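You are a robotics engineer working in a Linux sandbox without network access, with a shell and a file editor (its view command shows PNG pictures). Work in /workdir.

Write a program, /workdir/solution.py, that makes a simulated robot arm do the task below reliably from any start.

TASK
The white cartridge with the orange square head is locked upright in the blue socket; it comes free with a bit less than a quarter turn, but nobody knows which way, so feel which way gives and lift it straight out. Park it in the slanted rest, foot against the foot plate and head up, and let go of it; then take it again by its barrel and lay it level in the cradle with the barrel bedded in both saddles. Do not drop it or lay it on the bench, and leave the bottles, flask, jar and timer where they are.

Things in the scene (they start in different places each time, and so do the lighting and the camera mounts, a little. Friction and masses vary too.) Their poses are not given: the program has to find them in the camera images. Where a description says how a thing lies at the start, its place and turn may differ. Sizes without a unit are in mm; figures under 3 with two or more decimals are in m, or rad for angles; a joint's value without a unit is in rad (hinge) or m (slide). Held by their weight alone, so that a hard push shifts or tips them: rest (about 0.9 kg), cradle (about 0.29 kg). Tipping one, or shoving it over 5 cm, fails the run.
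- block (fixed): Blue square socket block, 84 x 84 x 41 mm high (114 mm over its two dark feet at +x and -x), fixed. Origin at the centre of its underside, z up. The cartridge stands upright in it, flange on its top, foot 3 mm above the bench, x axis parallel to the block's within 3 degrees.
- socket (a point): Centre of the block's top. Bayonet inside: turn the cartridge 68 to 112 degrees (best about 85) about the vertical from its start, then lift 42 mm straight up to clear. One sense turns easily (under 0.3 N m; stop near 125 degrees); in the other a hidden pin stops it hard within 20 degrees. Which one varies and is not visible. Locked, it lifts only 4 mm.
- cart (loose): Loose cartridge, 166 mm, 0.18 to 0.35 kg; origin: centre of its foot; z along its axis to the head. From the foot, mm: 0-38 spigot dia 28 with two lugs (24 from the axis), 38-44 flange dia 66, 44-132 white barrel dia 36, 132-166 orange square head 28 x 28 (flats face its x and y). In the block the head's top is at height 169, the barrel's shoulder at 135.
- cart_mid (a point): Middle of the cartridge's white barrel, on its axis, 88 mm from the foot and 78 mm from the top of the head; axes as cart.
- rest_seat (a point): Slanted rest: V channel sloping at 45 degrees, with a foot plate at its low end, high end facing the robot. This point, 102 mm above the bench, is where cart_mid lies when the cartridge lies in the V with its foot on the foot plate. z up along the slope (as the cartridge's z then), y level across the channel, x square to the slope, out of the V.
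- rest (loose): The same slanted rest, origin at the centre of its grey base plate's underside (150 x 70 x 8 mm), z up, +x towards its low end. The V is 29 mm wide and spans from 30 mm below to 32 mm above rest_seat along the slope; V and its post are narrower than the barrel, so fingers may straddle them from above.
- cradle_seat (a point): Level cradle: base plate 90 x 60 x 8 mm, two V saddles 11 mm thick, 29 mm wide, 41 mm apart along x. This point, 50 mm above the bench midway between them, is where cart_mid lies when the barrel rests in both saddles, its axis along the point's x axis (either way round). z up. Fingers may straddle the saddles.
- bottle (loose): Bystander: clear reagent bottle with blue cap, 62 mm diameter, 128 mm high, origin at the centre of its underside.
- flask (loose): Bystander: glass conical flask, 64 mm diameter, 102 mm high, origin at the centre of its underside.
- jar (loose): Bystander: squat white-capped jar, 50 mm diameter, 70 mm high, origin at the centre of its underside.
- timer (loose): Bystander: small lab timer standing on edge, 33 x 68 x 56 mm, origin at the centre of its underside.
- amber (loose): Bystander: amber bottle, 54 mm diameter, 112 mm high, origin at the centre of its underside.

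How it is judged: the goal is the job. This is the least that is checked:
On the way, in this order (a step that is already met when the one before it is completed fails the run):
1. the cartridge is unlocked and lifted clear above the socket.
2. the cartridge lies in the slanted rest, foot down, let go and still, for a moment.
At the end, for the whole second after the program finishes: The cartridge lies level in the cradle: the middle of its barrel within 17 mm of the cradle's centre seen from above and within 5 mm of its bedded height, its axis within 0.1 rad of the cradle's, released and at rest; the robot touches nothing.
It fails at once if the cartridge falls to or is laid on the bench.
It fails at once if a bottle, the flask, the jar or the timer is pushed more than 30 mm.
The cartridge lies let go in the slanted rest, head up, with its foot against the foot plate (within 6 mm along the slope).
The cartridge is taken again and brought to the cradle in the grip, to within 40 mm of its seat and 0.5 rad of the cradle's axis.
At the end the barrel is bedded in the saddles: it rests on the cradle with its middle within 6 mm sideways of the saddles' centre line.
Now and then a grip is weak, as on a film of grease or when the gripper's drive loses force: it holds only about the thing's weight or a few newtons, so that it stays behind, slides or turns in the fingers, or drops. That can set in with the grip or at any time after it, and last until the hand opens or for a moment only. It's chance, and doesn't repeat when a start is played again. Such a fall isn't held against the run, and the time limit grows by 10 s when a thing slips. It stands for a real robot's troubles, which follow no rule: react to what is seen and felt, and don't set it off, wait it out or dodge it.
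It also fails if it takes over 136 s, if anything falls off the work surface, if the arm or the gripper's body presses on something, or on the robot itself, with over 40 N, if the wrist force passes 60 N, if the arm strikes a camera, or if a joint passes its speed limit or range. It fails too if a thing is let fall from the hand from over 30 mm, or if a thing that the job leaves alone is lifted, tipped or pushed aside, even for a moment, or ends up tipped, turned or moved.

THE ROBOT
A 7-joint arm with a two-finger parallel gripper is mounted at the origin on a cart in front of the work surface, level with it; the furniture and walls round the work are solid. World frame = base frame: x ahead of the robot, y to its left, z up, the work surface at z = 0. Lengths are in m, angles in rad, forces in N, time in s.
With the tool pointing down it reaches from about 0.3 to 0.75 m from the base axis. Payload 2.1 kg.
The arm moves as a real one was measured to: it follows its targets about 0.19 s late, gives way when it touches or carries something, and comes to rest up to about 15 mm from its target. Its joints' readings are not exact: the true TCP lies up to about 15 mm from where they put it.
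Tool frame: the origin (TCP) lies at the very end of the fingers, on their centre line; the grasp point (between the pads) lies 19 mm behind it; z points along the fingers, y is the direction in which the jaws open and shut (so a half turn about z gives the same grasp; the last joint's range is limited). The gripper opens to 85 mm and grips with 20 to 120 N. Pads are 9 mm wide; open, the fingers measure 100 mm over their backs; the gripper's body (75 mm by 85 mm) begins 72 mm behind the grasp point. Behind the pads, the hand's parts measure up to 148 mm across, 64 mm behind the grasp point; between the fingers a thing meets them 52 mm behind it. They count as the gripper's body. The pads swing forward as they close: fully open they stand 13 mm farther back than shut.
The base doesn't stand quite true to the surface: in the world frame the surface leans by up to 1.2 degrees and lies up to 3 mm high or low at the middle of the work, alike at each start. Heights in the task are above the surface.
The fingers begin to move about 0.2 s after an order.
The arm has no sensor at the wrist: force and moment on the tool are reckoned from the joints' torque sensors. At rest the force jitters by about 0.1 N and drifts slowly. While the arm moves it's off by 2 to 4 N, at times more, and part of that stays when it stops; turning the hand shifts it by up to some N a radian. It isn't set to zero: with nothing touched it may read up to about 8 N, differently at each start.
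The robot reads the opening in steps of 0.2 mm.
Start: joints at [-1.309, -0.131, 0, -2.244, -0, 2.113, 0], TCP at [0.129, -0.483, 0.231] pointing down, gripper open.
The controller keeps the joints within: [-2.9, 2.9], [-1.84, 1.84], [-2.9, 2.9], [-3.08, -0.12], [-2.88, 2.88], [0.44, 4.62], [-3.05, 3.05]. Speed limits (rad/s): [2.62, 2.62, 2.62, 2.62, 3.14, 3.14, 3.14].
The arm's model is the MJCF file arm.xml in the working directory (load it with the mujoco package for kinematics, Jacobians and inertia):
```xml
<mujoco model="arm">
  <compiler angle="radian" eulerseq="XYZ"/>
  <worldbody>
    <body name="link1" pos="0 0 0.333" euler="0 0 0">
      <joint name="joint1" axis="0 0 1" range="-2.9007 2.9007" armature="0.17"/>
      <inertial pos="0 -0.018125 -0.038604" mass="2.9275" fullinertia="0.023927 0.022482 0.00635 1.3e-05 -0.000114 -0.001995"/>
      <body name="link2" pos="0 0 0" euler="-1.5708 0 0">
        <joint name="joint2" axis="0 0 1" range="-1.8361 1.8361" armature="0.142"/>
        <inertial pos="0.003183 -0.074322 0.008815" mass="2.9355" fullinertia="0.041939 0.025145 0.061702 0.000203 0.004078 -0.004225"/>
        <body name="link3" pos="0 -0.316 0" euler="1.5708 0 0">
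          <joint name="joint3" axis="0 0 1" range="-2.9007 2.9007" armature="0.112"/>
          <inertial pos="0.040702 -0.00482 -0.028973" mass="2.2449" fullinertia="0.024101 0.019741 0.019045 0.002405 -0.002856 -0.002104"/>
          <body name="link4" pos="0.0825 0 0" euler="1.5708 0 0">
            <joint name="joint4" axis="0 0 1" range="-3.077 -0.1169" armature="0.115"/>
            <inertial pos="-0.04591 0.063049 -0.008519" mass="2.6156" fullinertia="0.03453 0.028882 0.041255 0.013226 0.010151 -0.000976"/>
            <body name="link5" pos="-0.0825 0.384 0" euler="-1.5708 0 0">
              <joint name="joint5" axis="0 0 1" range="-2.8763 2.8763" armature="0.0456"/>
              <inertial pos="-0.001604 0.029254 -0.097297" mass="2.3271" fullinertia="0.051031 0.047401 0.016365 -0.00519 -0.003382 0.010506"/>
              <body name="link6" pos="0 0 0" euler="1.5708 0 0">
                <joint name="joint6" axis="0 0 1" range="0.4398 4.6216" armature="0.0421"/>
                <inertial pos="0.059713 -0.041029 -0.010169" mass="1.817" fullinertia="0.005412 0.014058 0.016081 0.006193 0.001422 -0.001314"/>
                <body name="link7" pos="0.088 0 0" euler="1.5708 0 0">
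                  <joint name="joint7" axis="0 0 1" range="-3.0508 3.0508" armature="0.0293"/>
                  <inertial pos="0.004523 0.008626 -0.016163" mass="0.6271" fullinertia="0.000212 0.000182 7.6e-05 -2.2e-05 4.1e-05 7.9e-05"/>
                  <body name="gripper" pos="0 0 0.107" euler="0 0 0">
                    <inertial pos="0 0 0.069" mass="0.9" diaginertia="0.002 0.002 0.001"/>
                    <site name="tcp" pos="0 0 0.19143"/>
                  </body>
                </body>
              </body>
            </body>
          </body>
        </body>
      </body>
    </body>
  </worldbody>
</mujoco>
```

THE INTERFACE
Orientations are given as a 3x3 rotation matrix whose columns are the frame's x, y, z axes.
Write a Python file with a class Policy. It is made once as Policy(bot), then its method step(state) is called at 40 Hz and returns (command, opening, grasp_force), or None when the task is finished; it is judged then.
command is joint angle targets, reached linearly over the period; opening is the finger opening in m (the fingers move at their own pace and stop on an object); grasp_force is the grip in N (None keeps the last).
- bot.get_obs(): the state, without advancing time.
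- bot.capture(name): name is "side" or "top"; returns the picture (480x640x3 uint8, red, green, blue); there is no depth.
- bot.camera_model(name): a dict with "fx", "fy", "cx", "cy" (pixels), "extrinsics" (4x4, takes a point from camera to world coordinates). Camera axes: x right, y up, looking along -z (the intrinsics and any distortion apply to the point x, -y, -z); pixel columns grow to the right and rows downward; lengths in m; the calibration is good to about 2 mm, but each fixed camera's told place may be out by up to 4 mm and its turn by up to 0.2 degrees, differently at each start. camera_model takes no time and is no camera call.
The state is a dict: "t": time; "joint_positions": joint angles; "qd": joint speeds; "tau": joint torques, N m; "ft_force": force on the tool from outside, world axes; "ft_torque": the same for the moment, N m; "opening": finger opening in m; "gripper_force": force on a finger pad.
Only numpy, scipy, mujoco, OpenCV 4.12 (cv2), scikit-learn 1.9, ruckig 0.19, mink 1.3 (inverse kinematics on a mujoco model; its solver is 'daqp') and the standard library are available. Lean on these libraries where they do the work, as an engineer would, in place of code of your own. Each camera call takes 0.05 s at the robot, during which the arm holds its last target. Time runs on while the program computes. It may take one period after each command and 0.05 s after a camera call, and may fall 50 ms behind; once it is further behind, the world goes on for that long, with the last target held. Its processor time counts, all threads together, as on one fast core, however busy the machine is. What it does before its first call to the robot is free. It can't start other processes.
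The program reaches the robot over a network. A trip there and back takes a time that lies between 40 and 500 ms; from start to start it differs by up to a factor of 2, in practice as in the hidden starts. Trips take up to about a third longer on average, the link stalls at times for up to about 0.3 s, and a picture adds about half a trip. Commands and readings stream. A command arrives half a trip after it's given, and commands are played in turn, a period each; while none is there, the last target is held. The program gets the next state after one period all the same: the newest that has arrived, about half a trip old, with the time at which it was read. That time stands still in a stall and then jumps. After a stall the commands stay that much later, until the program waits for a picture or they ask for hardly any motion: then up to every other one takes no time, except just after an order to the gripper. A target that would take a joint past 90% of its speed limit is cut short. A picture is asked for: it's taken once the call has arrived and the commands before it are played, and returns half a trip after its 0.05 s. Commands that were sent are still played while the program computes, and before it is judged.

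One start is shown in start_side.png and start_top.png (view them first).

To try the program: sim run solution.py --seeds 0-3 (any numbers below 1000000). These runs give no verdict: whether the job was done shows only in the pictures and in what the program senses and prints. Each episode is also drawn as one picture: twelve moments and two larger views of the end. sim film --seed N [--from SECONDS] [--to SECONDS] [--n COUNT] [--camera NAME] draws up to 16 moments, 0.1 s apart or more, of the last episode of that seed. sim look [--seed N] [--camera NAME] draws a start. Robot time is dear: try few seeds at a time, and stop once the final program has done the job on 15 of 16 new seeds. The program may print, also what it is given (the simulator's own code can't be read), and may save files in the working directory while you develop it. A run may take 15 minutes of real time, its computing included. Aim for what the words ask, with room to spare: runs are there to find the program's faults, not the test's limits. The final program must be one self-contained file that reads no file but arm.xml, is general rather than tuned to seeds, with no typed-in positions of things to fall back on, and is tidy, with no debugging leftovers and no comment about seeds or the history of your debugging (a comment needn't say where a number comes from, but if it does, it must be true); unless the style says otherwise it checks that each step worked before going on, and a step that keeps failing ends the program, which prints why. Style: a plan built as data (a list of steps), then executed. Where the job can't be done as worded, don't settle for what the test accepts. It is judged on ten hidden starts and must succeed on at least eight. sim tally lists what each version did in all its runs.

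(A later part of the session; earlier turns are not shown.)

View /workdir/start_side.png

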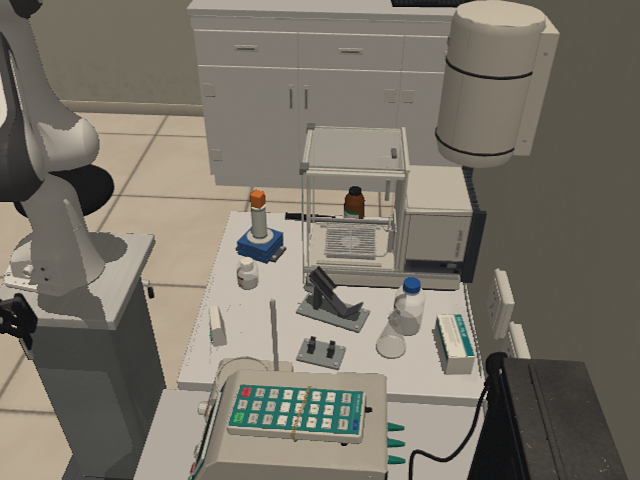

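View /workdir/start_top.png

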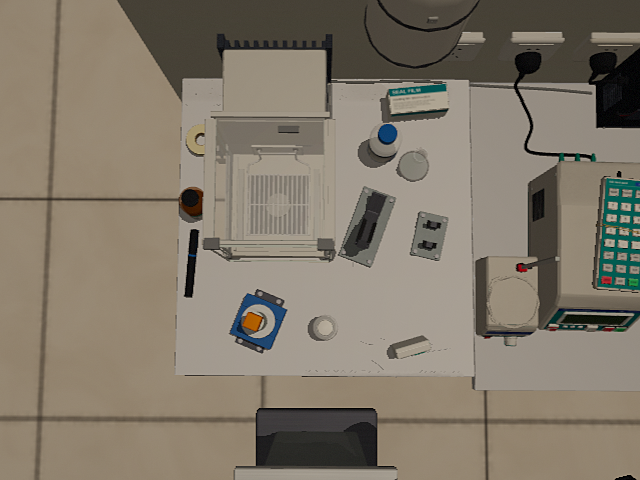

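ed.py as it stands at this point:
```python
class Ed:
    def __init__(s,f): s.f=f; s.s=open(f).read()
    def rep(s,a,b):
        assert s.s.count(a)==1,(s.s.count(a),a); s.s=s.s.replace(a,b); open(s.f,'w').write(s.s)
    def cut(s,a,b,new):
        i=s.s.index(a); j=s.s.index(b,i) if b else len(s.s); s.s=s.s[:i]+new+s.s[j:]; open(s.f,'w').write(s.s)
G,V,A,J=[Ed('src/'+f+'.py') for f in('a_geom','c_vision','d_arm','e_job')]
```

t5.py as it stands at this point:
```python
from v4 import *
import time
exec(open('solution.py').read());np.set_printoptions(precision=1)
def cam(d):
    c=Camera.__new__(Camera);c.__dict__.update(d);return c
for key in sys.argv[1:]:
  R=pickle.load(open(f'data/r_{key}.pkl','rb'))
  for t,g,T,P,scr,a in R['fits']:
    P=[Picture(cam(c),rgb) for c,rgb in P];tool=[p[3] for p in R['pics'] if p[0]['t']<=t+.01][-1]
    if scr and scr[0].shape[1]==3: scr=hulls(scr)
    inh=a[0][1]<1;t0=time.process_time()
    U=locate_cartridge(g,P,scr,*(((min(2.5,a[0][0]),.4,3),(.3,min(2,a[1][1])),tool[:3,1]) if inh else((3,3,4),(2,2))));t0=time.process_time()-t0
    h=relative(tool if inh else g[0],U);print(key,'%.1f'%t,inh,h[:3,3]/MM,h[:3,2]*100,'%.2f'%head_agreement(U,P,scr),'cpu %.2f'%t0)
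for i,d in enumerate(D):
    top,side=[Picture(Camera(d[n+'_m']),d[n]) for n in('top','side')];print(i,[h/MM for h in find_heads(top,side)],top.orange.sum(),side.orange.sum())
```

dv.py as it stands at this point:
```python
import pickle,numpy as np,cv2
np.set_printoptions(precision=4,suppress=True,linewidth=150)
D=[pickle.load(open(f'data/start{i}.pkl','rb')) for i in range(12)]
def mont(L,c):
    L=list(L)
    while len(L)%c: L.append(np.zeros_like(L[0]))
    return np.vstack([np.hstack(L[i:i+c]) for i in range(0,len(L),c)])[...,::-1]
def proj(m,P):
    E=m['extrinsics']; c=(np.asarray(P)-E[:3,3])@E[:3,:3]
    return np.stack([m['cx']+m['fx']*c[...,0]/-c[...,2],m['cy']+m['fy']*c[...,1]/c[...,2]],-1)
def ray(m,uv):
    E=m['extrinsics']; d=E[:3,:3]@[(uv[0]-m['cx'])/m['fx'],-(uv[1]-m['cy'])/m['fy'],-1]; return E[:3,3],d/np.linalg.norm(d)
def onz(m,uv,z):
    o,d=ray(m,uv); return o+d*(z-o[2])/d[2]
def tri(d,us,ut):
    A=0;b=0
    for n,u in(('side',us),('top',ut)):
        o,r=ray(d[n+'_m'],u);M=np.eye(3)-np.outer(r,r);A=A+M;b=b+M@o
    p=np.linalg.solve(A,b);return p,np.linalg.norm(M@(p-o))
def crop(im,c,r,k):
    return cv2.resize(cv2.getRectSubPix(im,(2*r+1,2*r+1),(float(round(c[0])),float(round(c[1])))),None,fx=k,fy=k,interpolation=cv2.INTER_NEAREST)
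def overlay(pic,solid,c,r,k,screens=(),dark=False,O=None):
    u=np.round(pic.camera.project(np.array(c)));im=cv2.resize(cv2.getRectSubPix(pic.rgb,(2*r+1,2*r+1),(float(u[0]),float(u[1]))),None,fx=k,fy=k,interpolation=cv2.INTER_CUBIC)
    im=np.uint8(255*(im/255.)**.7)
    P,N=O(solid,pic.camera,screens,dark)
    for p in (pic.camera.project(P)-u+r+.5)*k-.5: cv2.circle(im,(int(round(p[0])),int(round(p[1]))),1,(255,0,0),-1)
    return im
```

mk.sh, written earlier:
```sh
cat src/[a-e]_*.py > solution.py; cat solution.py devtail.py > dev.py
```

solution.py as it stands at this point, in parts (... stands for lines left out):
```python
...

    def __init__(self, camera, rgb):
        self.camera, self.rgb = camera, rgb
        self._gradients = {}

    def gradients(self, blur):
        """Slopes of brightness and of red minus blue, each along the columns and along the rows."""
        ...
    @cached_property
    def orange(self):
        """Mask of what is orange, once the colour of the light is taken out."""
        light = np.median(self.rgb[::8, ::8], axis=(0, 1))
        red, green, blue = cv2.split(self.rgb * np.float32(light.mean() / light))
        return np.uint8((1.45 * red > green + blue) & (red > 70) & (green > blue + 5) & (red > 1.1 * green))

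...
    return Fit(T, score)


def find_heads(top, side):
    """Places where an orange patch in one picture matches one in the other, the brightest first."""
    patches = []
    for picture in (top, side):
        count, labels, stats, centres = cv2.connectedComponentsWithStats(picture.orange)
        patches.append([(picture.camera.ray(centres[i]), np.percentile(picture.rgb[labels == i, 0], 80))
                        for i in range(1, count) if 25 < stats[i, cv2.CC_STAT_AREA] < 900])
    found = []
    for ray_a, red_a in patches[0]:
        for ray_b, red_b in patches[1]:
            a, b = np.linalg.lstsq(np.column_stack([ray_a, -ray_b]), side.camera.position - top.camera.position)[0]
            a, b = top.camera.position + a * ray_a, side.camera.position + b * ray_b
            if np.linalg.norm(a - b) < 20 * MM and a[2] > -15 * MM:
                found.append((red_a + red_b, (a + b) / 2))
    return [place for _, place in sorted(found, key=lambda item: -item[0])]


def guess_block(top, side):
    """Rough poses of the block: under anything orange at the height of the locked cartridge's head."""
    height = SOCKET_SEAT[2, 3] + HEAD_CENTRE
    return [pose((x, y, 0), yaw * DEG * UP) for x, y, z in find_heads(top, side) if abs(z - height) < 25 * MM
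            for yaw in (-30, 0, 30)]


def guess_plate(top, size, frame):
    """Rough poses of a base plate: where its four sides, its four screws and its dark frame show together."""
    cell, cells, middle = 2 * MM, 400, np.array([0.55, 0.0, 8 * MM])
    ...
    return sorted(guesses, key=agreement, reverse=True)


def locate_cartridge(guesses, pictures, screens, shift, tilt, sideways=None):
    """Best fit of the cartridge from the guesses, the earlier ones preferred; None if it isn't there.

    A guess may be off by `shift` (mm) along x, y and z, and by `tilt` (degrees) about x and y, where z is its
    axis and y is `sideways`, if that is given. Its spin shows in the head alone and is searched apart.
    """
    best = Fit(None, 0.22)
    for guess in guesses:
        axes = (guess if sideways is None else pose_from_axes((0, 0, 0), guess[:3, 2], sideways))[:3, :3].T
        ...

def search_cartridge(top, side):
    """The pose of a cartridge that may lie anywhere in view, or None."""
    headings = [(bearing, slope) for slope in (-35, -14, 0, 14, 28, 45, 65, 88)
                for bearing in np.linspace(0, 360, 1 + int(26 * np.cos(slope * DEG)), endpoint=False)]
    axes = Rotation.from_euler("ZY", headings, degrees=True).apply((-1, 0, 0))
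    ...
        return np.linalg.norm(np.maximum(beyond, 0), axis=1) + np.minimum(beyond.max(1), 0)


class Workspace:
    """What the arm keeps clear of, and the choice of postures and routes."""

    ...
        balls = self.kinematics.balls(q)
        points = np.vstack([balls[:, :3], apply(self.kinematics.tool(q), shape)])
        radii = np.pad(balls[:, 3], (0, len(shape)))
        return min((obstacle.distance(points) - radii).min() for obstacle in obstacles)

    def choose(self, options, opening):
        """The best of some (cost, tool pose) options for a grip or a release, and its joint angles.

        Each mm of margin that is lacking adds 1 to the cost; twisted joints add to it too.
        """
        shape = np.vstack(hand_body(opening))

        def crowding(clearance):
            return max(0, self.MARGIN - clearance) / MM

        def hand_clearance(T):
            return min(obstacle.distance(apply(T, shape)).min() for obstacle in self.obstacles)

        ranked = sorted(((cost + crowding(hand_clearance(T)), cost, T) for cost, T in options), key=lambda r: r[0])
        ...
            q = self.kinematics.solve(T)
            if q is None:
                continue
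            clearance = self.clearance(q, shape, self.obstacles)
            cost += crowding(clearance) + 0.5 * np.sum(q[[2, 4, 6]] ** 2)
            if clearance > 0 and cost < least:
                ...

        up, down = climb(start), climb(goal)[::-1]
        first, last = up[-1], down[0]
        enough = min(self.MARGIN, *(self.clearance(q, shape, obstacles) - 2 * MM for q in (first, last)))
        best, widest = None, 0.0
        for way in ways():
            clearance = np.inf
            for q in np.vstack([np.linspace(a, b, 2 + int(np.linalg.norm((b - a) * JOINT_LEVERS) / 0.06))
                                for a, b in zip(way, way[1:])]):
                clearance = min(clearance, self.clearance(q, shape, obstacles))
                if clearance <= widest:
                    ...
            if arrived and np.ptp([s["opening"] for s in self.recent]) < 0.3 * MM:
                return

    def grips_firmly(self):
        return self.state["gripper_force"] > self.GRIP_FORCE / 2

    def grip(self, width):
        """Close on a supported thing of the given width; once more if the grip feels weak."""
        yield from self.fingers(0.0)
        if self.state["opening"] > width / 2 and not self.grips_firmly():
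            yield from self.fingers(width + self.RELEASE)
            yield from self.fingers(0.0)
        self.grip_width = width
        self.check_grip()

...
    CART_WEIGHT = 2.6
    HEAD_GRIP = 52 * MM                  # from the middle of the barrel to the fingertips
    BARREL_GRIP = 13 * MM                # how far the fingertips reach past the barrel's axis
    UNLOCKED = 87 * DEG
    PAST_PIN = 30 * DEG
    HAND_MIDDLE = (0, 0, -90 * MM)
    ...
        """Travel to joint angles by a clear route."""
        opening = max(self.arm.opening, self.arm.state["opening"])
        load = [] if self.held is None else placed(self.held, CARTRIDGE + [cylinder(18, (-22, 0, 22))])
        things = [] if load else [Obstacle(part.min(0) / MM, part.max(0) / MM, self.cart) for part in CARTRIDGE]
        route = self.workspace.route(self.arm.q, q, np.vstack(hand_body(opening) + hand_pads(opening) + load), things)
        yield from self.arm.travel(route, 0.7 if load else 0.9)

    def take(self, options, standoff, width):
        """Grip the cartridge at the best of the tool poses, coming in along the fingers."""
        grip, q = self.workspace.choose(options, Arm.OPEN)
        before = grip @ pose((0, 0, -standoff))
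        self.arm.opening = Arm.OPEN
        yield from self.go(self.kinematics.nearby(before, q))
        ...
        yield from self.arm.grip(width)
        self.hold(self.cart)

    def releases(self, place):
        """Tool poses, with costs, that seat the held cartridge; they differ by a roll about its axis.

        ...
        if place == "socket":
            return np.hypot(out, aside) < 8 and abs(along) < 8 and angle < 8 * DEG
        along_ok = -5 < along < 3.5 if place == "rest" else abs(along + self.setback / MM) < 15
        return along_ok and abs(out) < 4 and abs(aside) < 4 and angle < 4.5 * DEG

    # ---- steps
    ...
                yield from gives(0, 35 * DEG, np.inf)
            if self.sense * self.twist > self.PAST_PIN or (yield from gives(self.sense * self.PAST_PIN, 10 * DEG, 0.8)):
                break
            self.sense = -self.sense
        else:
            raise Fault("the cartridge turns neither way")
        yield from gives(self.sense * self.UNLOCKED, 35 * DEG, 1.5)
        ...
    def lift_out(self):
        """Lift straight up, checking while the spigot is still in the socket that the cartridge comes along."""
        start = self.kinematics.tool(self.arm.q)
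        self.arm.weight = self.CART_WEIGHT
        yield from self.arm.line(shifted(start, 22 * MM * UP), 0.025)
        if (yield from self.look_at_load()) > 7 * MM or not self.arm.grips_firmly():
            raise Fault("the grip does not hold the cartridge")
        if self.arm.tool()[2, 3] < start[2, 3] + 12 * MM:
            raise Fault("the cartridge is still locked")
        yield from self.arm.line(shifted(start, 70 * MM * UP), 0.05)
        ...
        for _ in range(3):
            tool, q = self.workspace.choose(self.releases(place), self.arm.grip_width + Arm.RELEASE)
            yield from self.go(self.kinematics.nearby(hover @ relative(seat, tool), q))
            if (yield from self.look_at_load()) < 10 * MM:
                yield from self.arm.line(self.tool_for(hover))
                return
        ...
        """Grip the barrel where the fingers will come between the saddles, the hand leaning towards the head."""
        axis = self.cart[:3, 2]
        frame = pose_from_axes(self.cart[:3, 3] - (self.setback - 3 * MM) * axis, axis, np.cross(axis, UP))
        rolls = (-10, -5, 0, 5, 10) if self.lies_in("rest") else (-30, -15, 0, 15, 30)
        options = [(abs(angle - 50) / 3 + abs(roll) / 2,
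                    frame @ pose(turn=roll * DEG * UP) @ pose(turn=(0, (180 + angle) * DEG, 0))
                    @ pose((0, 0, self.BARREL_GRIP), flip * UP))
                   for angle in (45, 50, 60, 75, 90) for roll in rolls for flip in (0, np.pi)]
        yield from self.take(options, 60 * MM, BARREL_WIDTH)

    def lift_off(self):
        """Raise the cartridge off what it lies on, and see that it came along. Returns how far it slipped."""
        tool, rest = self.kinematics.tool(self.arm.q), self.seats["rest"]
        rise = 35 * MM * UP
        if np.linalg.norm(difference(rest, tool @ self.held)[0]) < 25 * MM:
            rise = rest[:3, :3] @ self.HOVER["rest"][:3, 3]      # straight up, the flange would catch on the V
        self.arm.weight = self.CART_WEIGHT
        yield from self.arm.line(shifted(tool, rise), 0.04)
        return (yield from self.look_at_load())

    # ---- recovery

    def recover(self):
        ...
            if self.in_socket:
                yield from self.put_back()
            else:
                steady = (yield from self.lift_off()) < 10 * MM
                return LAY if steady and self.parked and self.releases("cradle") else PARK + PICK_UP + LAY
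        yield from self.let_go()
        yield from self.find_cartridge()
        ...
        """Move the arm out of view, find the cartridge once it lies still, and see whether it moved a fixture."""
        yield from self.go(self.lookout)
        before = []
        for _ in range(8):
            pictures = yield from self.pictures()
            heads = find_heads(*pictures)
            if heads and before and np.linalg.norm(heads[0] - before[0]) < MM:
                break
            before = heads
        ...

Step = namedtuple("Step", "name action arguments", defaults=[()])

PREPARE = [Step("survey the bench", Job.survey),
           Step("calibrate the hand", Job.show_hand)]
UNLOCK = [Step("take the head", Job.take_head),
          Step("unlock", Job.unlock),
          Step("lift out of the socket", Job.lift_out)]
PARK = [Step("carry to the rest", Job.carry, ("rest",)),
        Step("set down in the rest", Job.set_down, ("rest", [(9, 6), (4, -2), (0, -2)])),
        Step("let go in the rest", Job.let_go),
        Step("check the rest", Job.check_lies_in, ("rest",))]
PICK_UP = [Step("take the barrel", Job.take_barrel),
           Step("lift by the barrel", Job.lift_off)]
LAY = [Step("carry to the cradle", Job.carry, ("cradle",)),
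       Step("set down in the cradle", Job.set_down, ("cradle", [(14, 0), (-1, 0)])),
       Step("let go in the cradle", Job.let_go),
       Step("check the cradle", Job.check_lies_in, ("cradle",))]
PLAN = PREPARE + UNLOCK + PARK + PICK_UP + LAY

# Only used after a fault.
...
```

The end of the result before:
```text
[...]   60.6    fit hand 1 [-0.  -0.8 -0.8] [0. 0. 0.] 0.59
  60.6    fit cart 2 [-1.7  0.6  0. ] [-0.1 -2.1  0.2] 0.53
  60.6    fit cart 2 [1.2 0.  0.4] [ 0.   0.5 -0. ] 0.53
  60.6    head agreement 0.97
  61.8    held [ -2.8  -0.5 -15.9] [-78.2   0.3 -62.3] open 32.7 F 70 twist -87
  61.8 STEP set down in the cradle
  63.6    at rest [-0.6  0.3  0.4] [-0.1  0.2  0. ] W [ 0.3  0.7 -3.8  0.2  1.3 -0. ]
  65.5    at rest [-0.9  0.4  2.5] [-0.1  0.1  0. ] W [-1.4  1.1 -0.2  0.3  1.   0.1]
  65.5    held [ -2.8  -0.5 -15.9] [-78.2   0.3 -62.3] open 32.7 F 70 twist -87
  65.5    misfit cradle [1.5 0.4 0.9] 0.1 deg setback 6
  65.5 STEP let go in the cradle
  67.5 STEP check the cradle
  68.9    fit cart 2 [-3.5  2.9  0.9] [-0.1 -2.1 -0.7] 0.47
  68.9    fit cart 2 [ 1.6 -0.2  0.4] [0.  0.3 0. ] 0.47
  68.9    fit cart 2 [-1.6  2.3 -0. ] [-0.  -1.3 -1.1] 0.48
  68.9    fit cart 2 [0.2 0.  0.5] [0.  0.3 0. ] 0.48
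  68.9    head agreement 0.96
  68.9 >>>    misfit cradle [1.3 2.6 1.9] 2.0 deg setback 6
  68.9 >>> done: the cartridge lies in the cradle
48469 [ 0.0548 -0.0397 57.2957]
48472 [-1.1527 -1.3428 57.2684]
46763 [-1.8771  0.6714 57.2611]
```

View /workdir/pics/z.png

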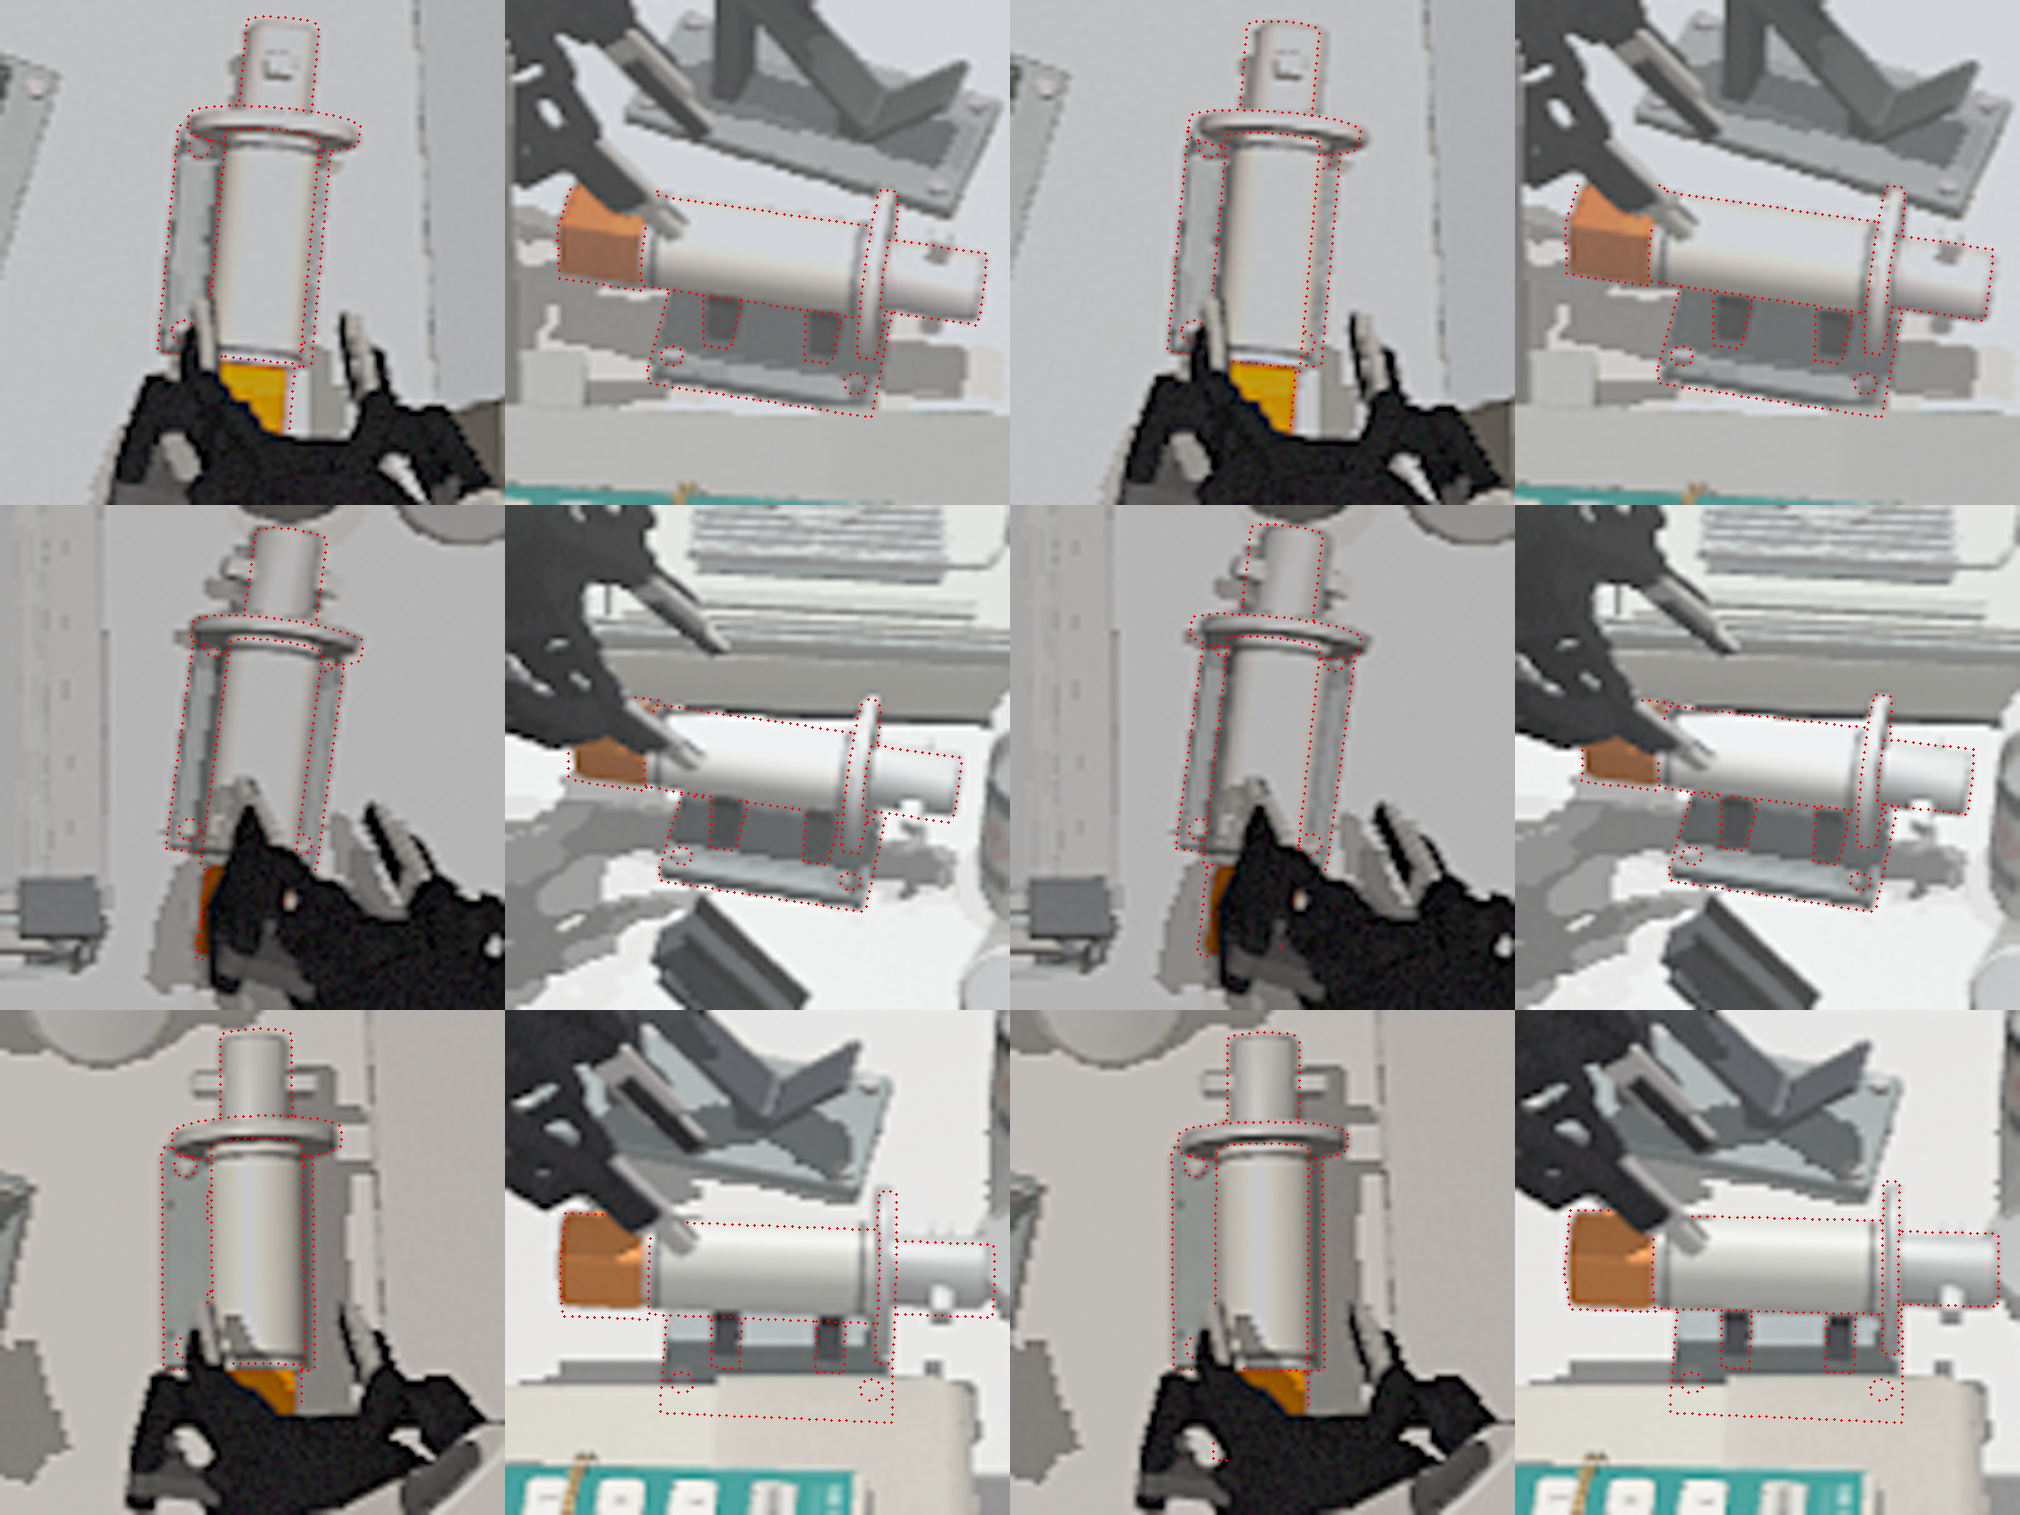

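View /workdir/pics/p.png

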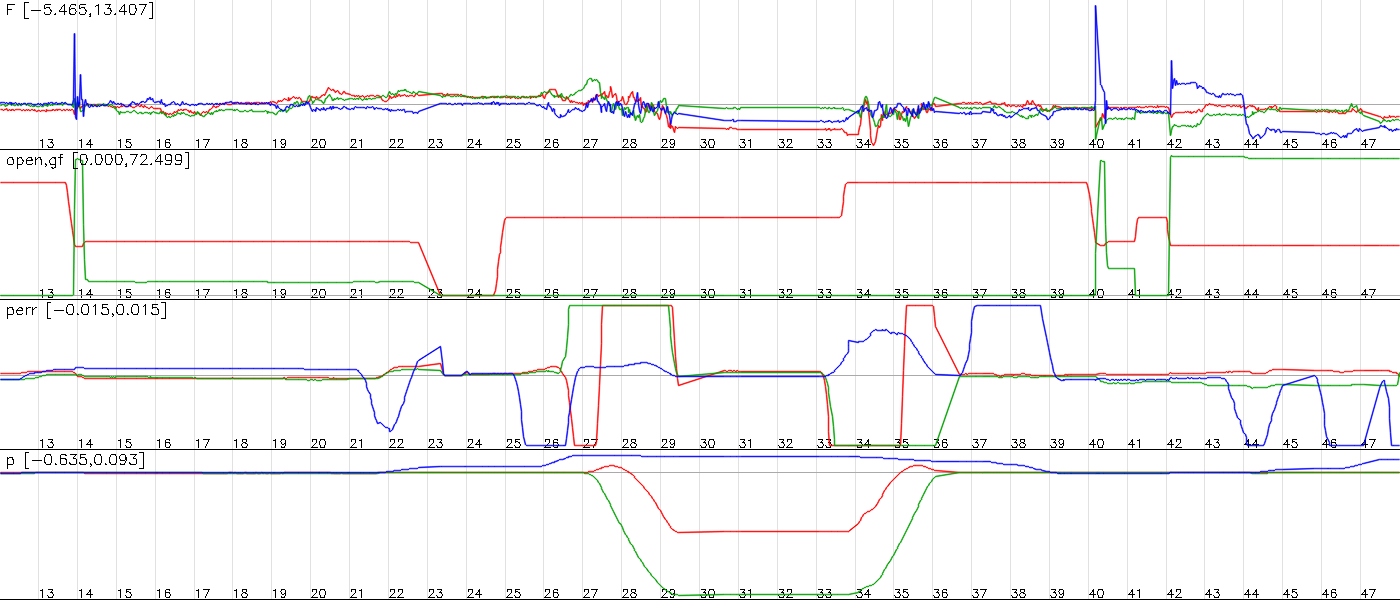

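```bash
cd /workdir; export OMP_NUM_THREADS=1; python - <<'E'
from ed import *
V.cut("def find_heads","def guess_block",'''def find_heads(top, side):
    """Bright orange patches of the top picture, brightest first, as (place, the pictures that show it).

    A patch that the side camera doesn't see is taken to be a head lying on the bench.
    """
    def patches(picture):
        count, labels, stats, centres = cv2.connectedComponentsWithStats(picture.orange)
        return [(np.percentile(picture.rgb[labels == i, 0], 80), picture.camera.ray(centres[i]))
                for i in range(1, count) if 40 < stats[i, cv2.CC_STAT_AREA] < 900]

    eye, other_eye, others, found = top.camera.position, side.camera.position, patches(side), []
    for red, ray in sorted(patches(top), key=lambda patch: -patch[0]):
        if red < 0.8 * top.light[0]:
            break
        head, least = (eye + ray * (HEAD_WIDTH / 2 + 3 * MM - eye[2]) / ray[2], [top]), 20 * MM
        for _, other in others:
            a, b = np.linalg.lstsq(np.column_stack([ray, -other]), other_eye - eye)[0]
            a, b = eye + a * ray, other_eye + b * other
            if np.linalg.norm(a - b) < least and 0 < a[2] < 0.25:
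                head, least = ((a + b) / 2, [top, side]), np.linalg.norm(a - b)
        found.append(head)
    return found


''')
V.rep("for x, y, z in find_heads","for (x, y, z), _ in find_heads")
V.rep("        self._gradients = {}\n","        self.light = np.median(rgb[::8, ::8], axis=(0, 1))\n        self._gradients = {}\n")
V.rep("        light = np.median(self.rgb[::8, ::8], axis=(0, 1))\n","");V.rep("light.mean() / light","self.light.mean() / self.light")
V.rep("shift, tilt, sideways=None):","shift, tilt, sideways=None, min_score=0.22):");V.rep("Fit(None, 0.22)","Fit(None, min_score)")
V.cut("    headings = [(bearing",None,'''    for head, pictures in find_heads(top, side)[:2]:
        slopes, shift, tilt = (-35, -9, 8, 25, 45, 65, 88), (5, 5, 3), (5, 5)
        if len(pictures) == 1:
            slopes, shift, tilt = [-9], (0.2, 5, 3), (5, 0.2)        # on the bench it rests on its flange and its head
        headings = [(bearing, slope) for slope in slopes
                    for bearing in np.linspace(0, 360, 1 + int(30 * np.cos(slope * DEG)), endpoint=False)]
        guesses = [pose_from_axes(head - HEAD_CENTRE * axis, axis, np.cross(UP, axis))
                   for axis in Rotation.from_euler("ZY", headings, degrees=True).apply((-1, 0, 0))]
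        guesses = [T for T in guesses if apply(T, np.vstack(CARTRIDGE))[:, 2].min() > -20 * MM]
        cart = locate_cartridge(likeliest(CARTRIDGE, guesses, pictures)[:5], pictures, [], shift, tilt, min_score=0.3)
        if cart is not None:
            return cart
    return None

''')
A.cut('        """Close on a supported',"        self.grip_width = width",'''        """Close on a thing of the given width."""
        yield from self.fingers(0.0)
''')
A.cut("    def grips_firmly","    def grip(",'''    def grip_is_weak(self):
        return self.state["gripper_force"] < self.GRIP_FORCE / 2

''')
J.rep('''    def releases(self''','''    def lift(self, rise, speed):
        """Lift the cartridge a little and see that it comes along; if not, put it back and grip it afresh."""
        arm = self.arm
        start, held, width = self.kinematics.tool(arm.q), self.held, arm.grip_width
        for _ in range(3):
            arm.weight = self.CART_WEIGHT
            if not (yield from arm.line(shifted(start, rise), speed, until=arm.grip_is_weak)):
                if (yield from self.look_at_load()) < self.SLIP and not arm.grip_is_weak():
                    return
            print(f"{arm.state['t']:.1f} s: the grip is weak, gripping again")
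            yield from arm.line(self.tool_for(start @ held), speed)
            arm.weight = 0.0
            yield from arm.come_to_rest()
            self.held = None
            yield from arm.fingers(width + Arm.RELEASE)
            yield from arm.line(start)
            yield from arm.settle()
            yield from arm.grip(width)
            self.hold(start @ held)
        raise Fault("the grip does not hold the cartridge")

    def way_off(self):
        """The shift that frees the held cartridge. In the rest it isn't vertical, or the flange would catch the V."""
        rest = self.seats["rest"]
        if np.linalg.norm(difference(rest, self.arm.tool() @ self.held)[0]) < 25 * MM:
            return rest[:3, :3] @ self.HOVER["rest"][:3, 3]
        return 35 * MM * UP

    def releases(self''')
J.cut("        self.arm.weight = self.CART_WEIGHT\n        yield from self.arm.line(shifted(start, 22","        if self.arm.tool()[2, 3] <","        yield from self.lift(22 * MM * UP, 0.025)\n")
J.cut("    def lift_off","    # ---- recovery",'''    def lift_off(self):
        """Raise the cartridge off what it lies on."""
        yield from self.lift(self.way_off(), 0.04)

''')
J.rep("                steady = (yield from self.lift_off()) < 10 * MM\n","""                self.arm.weight = self.CART_WEIGHT
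                yield from self.arm.line(shifted(self.arm.tool(), self.way_off()))
                steady = (yield from self.look_at_load()) < self.SLIP
""")
J.rep("self.look_at_load()) < 10 * MM","self.look_at_load()) < self.SLIP")
J.rep("    UNLOCKED =","    SLIP = 10 * MM                       # a move of the foot, relative to the hand, that counts as a slip\n    UNLOCKED =")
J.rep("abs(out) < 4 and abs(aside) < 4 and","abs(out) < 4.5 and abs(aside) < 5.5 and")
J.rep("(4, -2), (0, -2)","(4, -1), (0, -1)")
J.rep("heads[0] - before[0]","heads[0][0] - before[0][0]");J.rep("for _ in range(8):","for _ in range(5):")
J.rep('''PREPARE = [Step("survey the bench", Job.survey),
           Step("calibrate the hand", Job.show_hand)]
UNLOCK = [Step("take''','''SURVEY = [Step("survey the bench", Job.survey)]
UNLOCK = [Step("calibrate the hand", Job.show_hand),
          Step("take''');J.rep("PLAN = PREPARE","PLAN = SURVEY")
J.cut("        rolls = (-10","                    frame @ pose(turn=roll",'''        in_rest = self.lies_in("rest")
        rolls = (-10, -5, 0, 5, 10) if in_rest else (-30, -15, 0, 15, 30)
        best_angle = 50 if in_rest else 75 if self.parked else 60        # between the hand and the axis
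        options = [(abs(angle - best_angle) / 3 + abs(roll) / 2,
''')
J.rep('''        grip, q = self.workspace.choose(options, Arm.OPEN)
''','''        grip, q = self.workspace.choose(options, Arm.OPEN, bounding_boxes(REST_FRAME, self.fixtures["rest"]))
''')
J.rep("[Obstacle(part.min(0) / MM, part.max(0) / MM, self.cart) for part in CARTRIDGE]","bounding_boxes(CARTRIDGE, self.cart)")
A.rep("class Workspace:",'''def bounding_boxes(solid, T):
    return [Obstacle(part.min(0) / MM, part.max(0) / MM, T) for part in solid]


class Workspace:''')
A.rep("options, opening):","options, opening, things=()):")
A.rep("        shape = np.vstack(hand_body(opening))\n","        shape, obstacles = np.vstack(hand_body(opening)), [*self.obstacles, *things]\n")
A.rep("for obstacle in self.obstacles)","for obstacle in obstacles)");A.rep("(q, shape, self.obstacles)","(q, shape, obstacles)")
J.rep('''        grip, q = self.workspace.choose(options, Arm.OPEN, bounding_boxes(REST_FRAME, self.fixtures["rest"]))
''','''        beside_rest = np.linalg.norm(self.misfit("rest")[0]) > 30
        things = bounding_boxes(REST_FRAME, self.fixtures["rest"]) if beside_rest else []
        grip, q = self.workspace.choose(options, Arm.OPEN, things)
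''')
J.rep('''            self.sense = -self.sense
''','''            if arm.grip_is_weak():
                raise Fault("the grip is too weak to turn the cartridge")
            self.sense = -self.sense
''')
E
sh mk.sh; python t5.py | cut -c1-60,200-; python - <<'E'
from dv import *
exec(open('solution.py').read())
for i,d in enumerate(D):
    top,side=[Picture(Camera(d[n+'_m']),d[n]) for n in('top','side')];print(i,[(np.round(h/MM).tolist(),len(p)) for h,p in find_heads(top,side)])
E
cat dev.py > drop.py; cat >> drop.py <<'E'
_Q = Policy
class Policy(_Q):
    n = 0
    def step(s, state):
        r = _Q.step(s, state)
        if r is not None:
            which = 'carry to the rest' if DBG['job'].cameras['top'].position[0] < .459 else 'carry to the cradle'
            if DBG['steps'][-1][1] == which: s.n += 1
            if 60 < s.n < 72: s.n += 1; return r[0], .05, r[2]
        return r
E
sim run drop.py --seeds 8,6 | tee o; for k in $(grep -oP 'key \K\d+' o); do sed -n '/STEP recover/,$p' data/r_$k.txt | grep -v "at rest"; done
```

```text
0 [([459.0, 133.0, 154.0], 2), ([673.0, 264.0, 17.0], 1)]
1 [([419.0, 121.0, 146.0], 2)]
2 [([428.0, 135.0, 154.0], 2), ([677.0, 268.0, 17.0], 1)]
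3 [([435.0, 106.0, 149.0], 2)]
4 [([430.0, 153.0, 150.0], 2)]
5 [([459.0, 91.0, 155.0], 2), ([667.0, 247.0, 71.0], 2)]
6 [([463.0, 133.0, 154.0], 2)]
7 [([439.0, 117.0, 153.0], 2)]
8 [([422.0, 164.0, 148.0], 2)]
9 [([440.0, 69.0, 155.0], 2)]
10 [([466.0, 121.0, 157.0], 2)]
11 [([420.0, 93.0, 155.0], 2), ([664.0, 255.0, 17.0], 1)]
seed 8: ran (8.8 s, 1.47 s of it while the program computed)
  peaks (forces smoothed over 0.04 s; joint_speed as a share of its limit): {'wrist_N': 1.17, 'joint_speed': 0.3}
  printed:
    Traceback (most recent call last):
      File "/workdir/drop.py", line 1311, in step
        try: r = _P.step(s, state)
                 ~~~~~~~^^^^^^^^^^
      File "/workdir/drop.py", line 1258, in step
        next(self.run)
        ~~~~^^^^^^^^^^
      File "/workdir/drop.py", line 1234, in execute
        result = yield from step.action(job, *step.arguments)
                 ^^^^^^^^^^^^^^^^^^^^^^^^^^^^^^^^^^^^^^^^^^^^
      File "/workdir/drop.py", line 1300, in act
        r = yield from st.action(job, *a)
            ^^^^^^^^^^^^^^^^^^^^^^^^^^^^^
      File "/workdir/drop.py", line 1033, in take_head
        yield from self.take([(10 * abs(grip[0, 1]), grip) for grip in grips], 60 * MM, HEAD_WIDTH)
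      File "/workdir/drop.py", line 932, in take
        grip, q = self.workspace.choose(options, Arm.OPEN, things)
                  ~~~~~~~~~~~~~~~~~~~~~^^^^^^^^^^^^^^^^^^^^^^^^^^^
      File "/workdir/drop.py", line 1286, in g
        r = f(s, *a, **k); after(s, r, *a); return r
                           ~~~~~^^^^^^^^^^
    TypeError: <lambda>() takes 4 positional arguments but 5 were given
    
    key 45753
seed 6: ran (8.76 s, 1.41 s of it while the program computed)
  peaks (forces smoothed over 0.04 s; joint_speed as a share of its limit): {'wrist_N': 1.31, 'joint_speed': 0.3}
  printed:
    Traceback (most recent call last):
      File "/workdir/drop.py", line 1311, in step
        try: r = _P.step(s, state)
                 ~~~~~~~^^^^^^^^^^
      File "/workdir/drop.py", line 1258, in step
        next(self.run)
        ~~~~^^^^^^^^^^
      File "/workdir/drop.py", line 1234, in execute
        result = yield from step.action(job, *step.arguments)
                 ^^^^^^^^^^^^^^^^^^^^^^^^^^^^^^^^^^^^^^^^^^^^
      File "/workdir/drop.py", line 1300, in act
        r = yield from st.action(job, *a)
            ^^^^^^^^^^^^^^^^^^^^^^^^^^^^^
      File "/workdir/drop.py", line 1033, in take_head
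        yield from self.take([(10 * abs(grip[0, 1]), grip) for grip in grips], 60 * MM, HEAD_WIDTH)
      File "/workdir/drop.py", line 932, in take
        grip, q = self.workspace.choose(options, Arm.OPEN, things)
                  ~~~~~~~~~~~~~~~~~~~~~^^^^^^^^^^^^^^^^^^^^^^^^^^^
      File "/workdir/drop.py", line 1286, in g
        r = f(s, *a, **k); after(s, r, *a); return r
                           ~~~~~^^^^^^^^^^
    TypeError: <lambda>() takes 4 positional arguments but 5 were given
    
    key 46734
seed 6 drawn, picture: /workdir/pics/film_31_6.png
seed 8 drawn, picture: /workdir/pics/film_31_8.png
2 run
Traceback (most recent call last):
  File "/workdir/t5.py", line 15, in <module>
    top,side=[Picture(Camera(d[n+'_m']),d[n]) for n in('top','side')];print(i,[h/MM for h in find_heads(top,side)],top.orange.sum(),side.orange.sum())
                                                                               ~^~~
TypeError: unsupported operand type(s) for /: 'tuple' and 'float'
```

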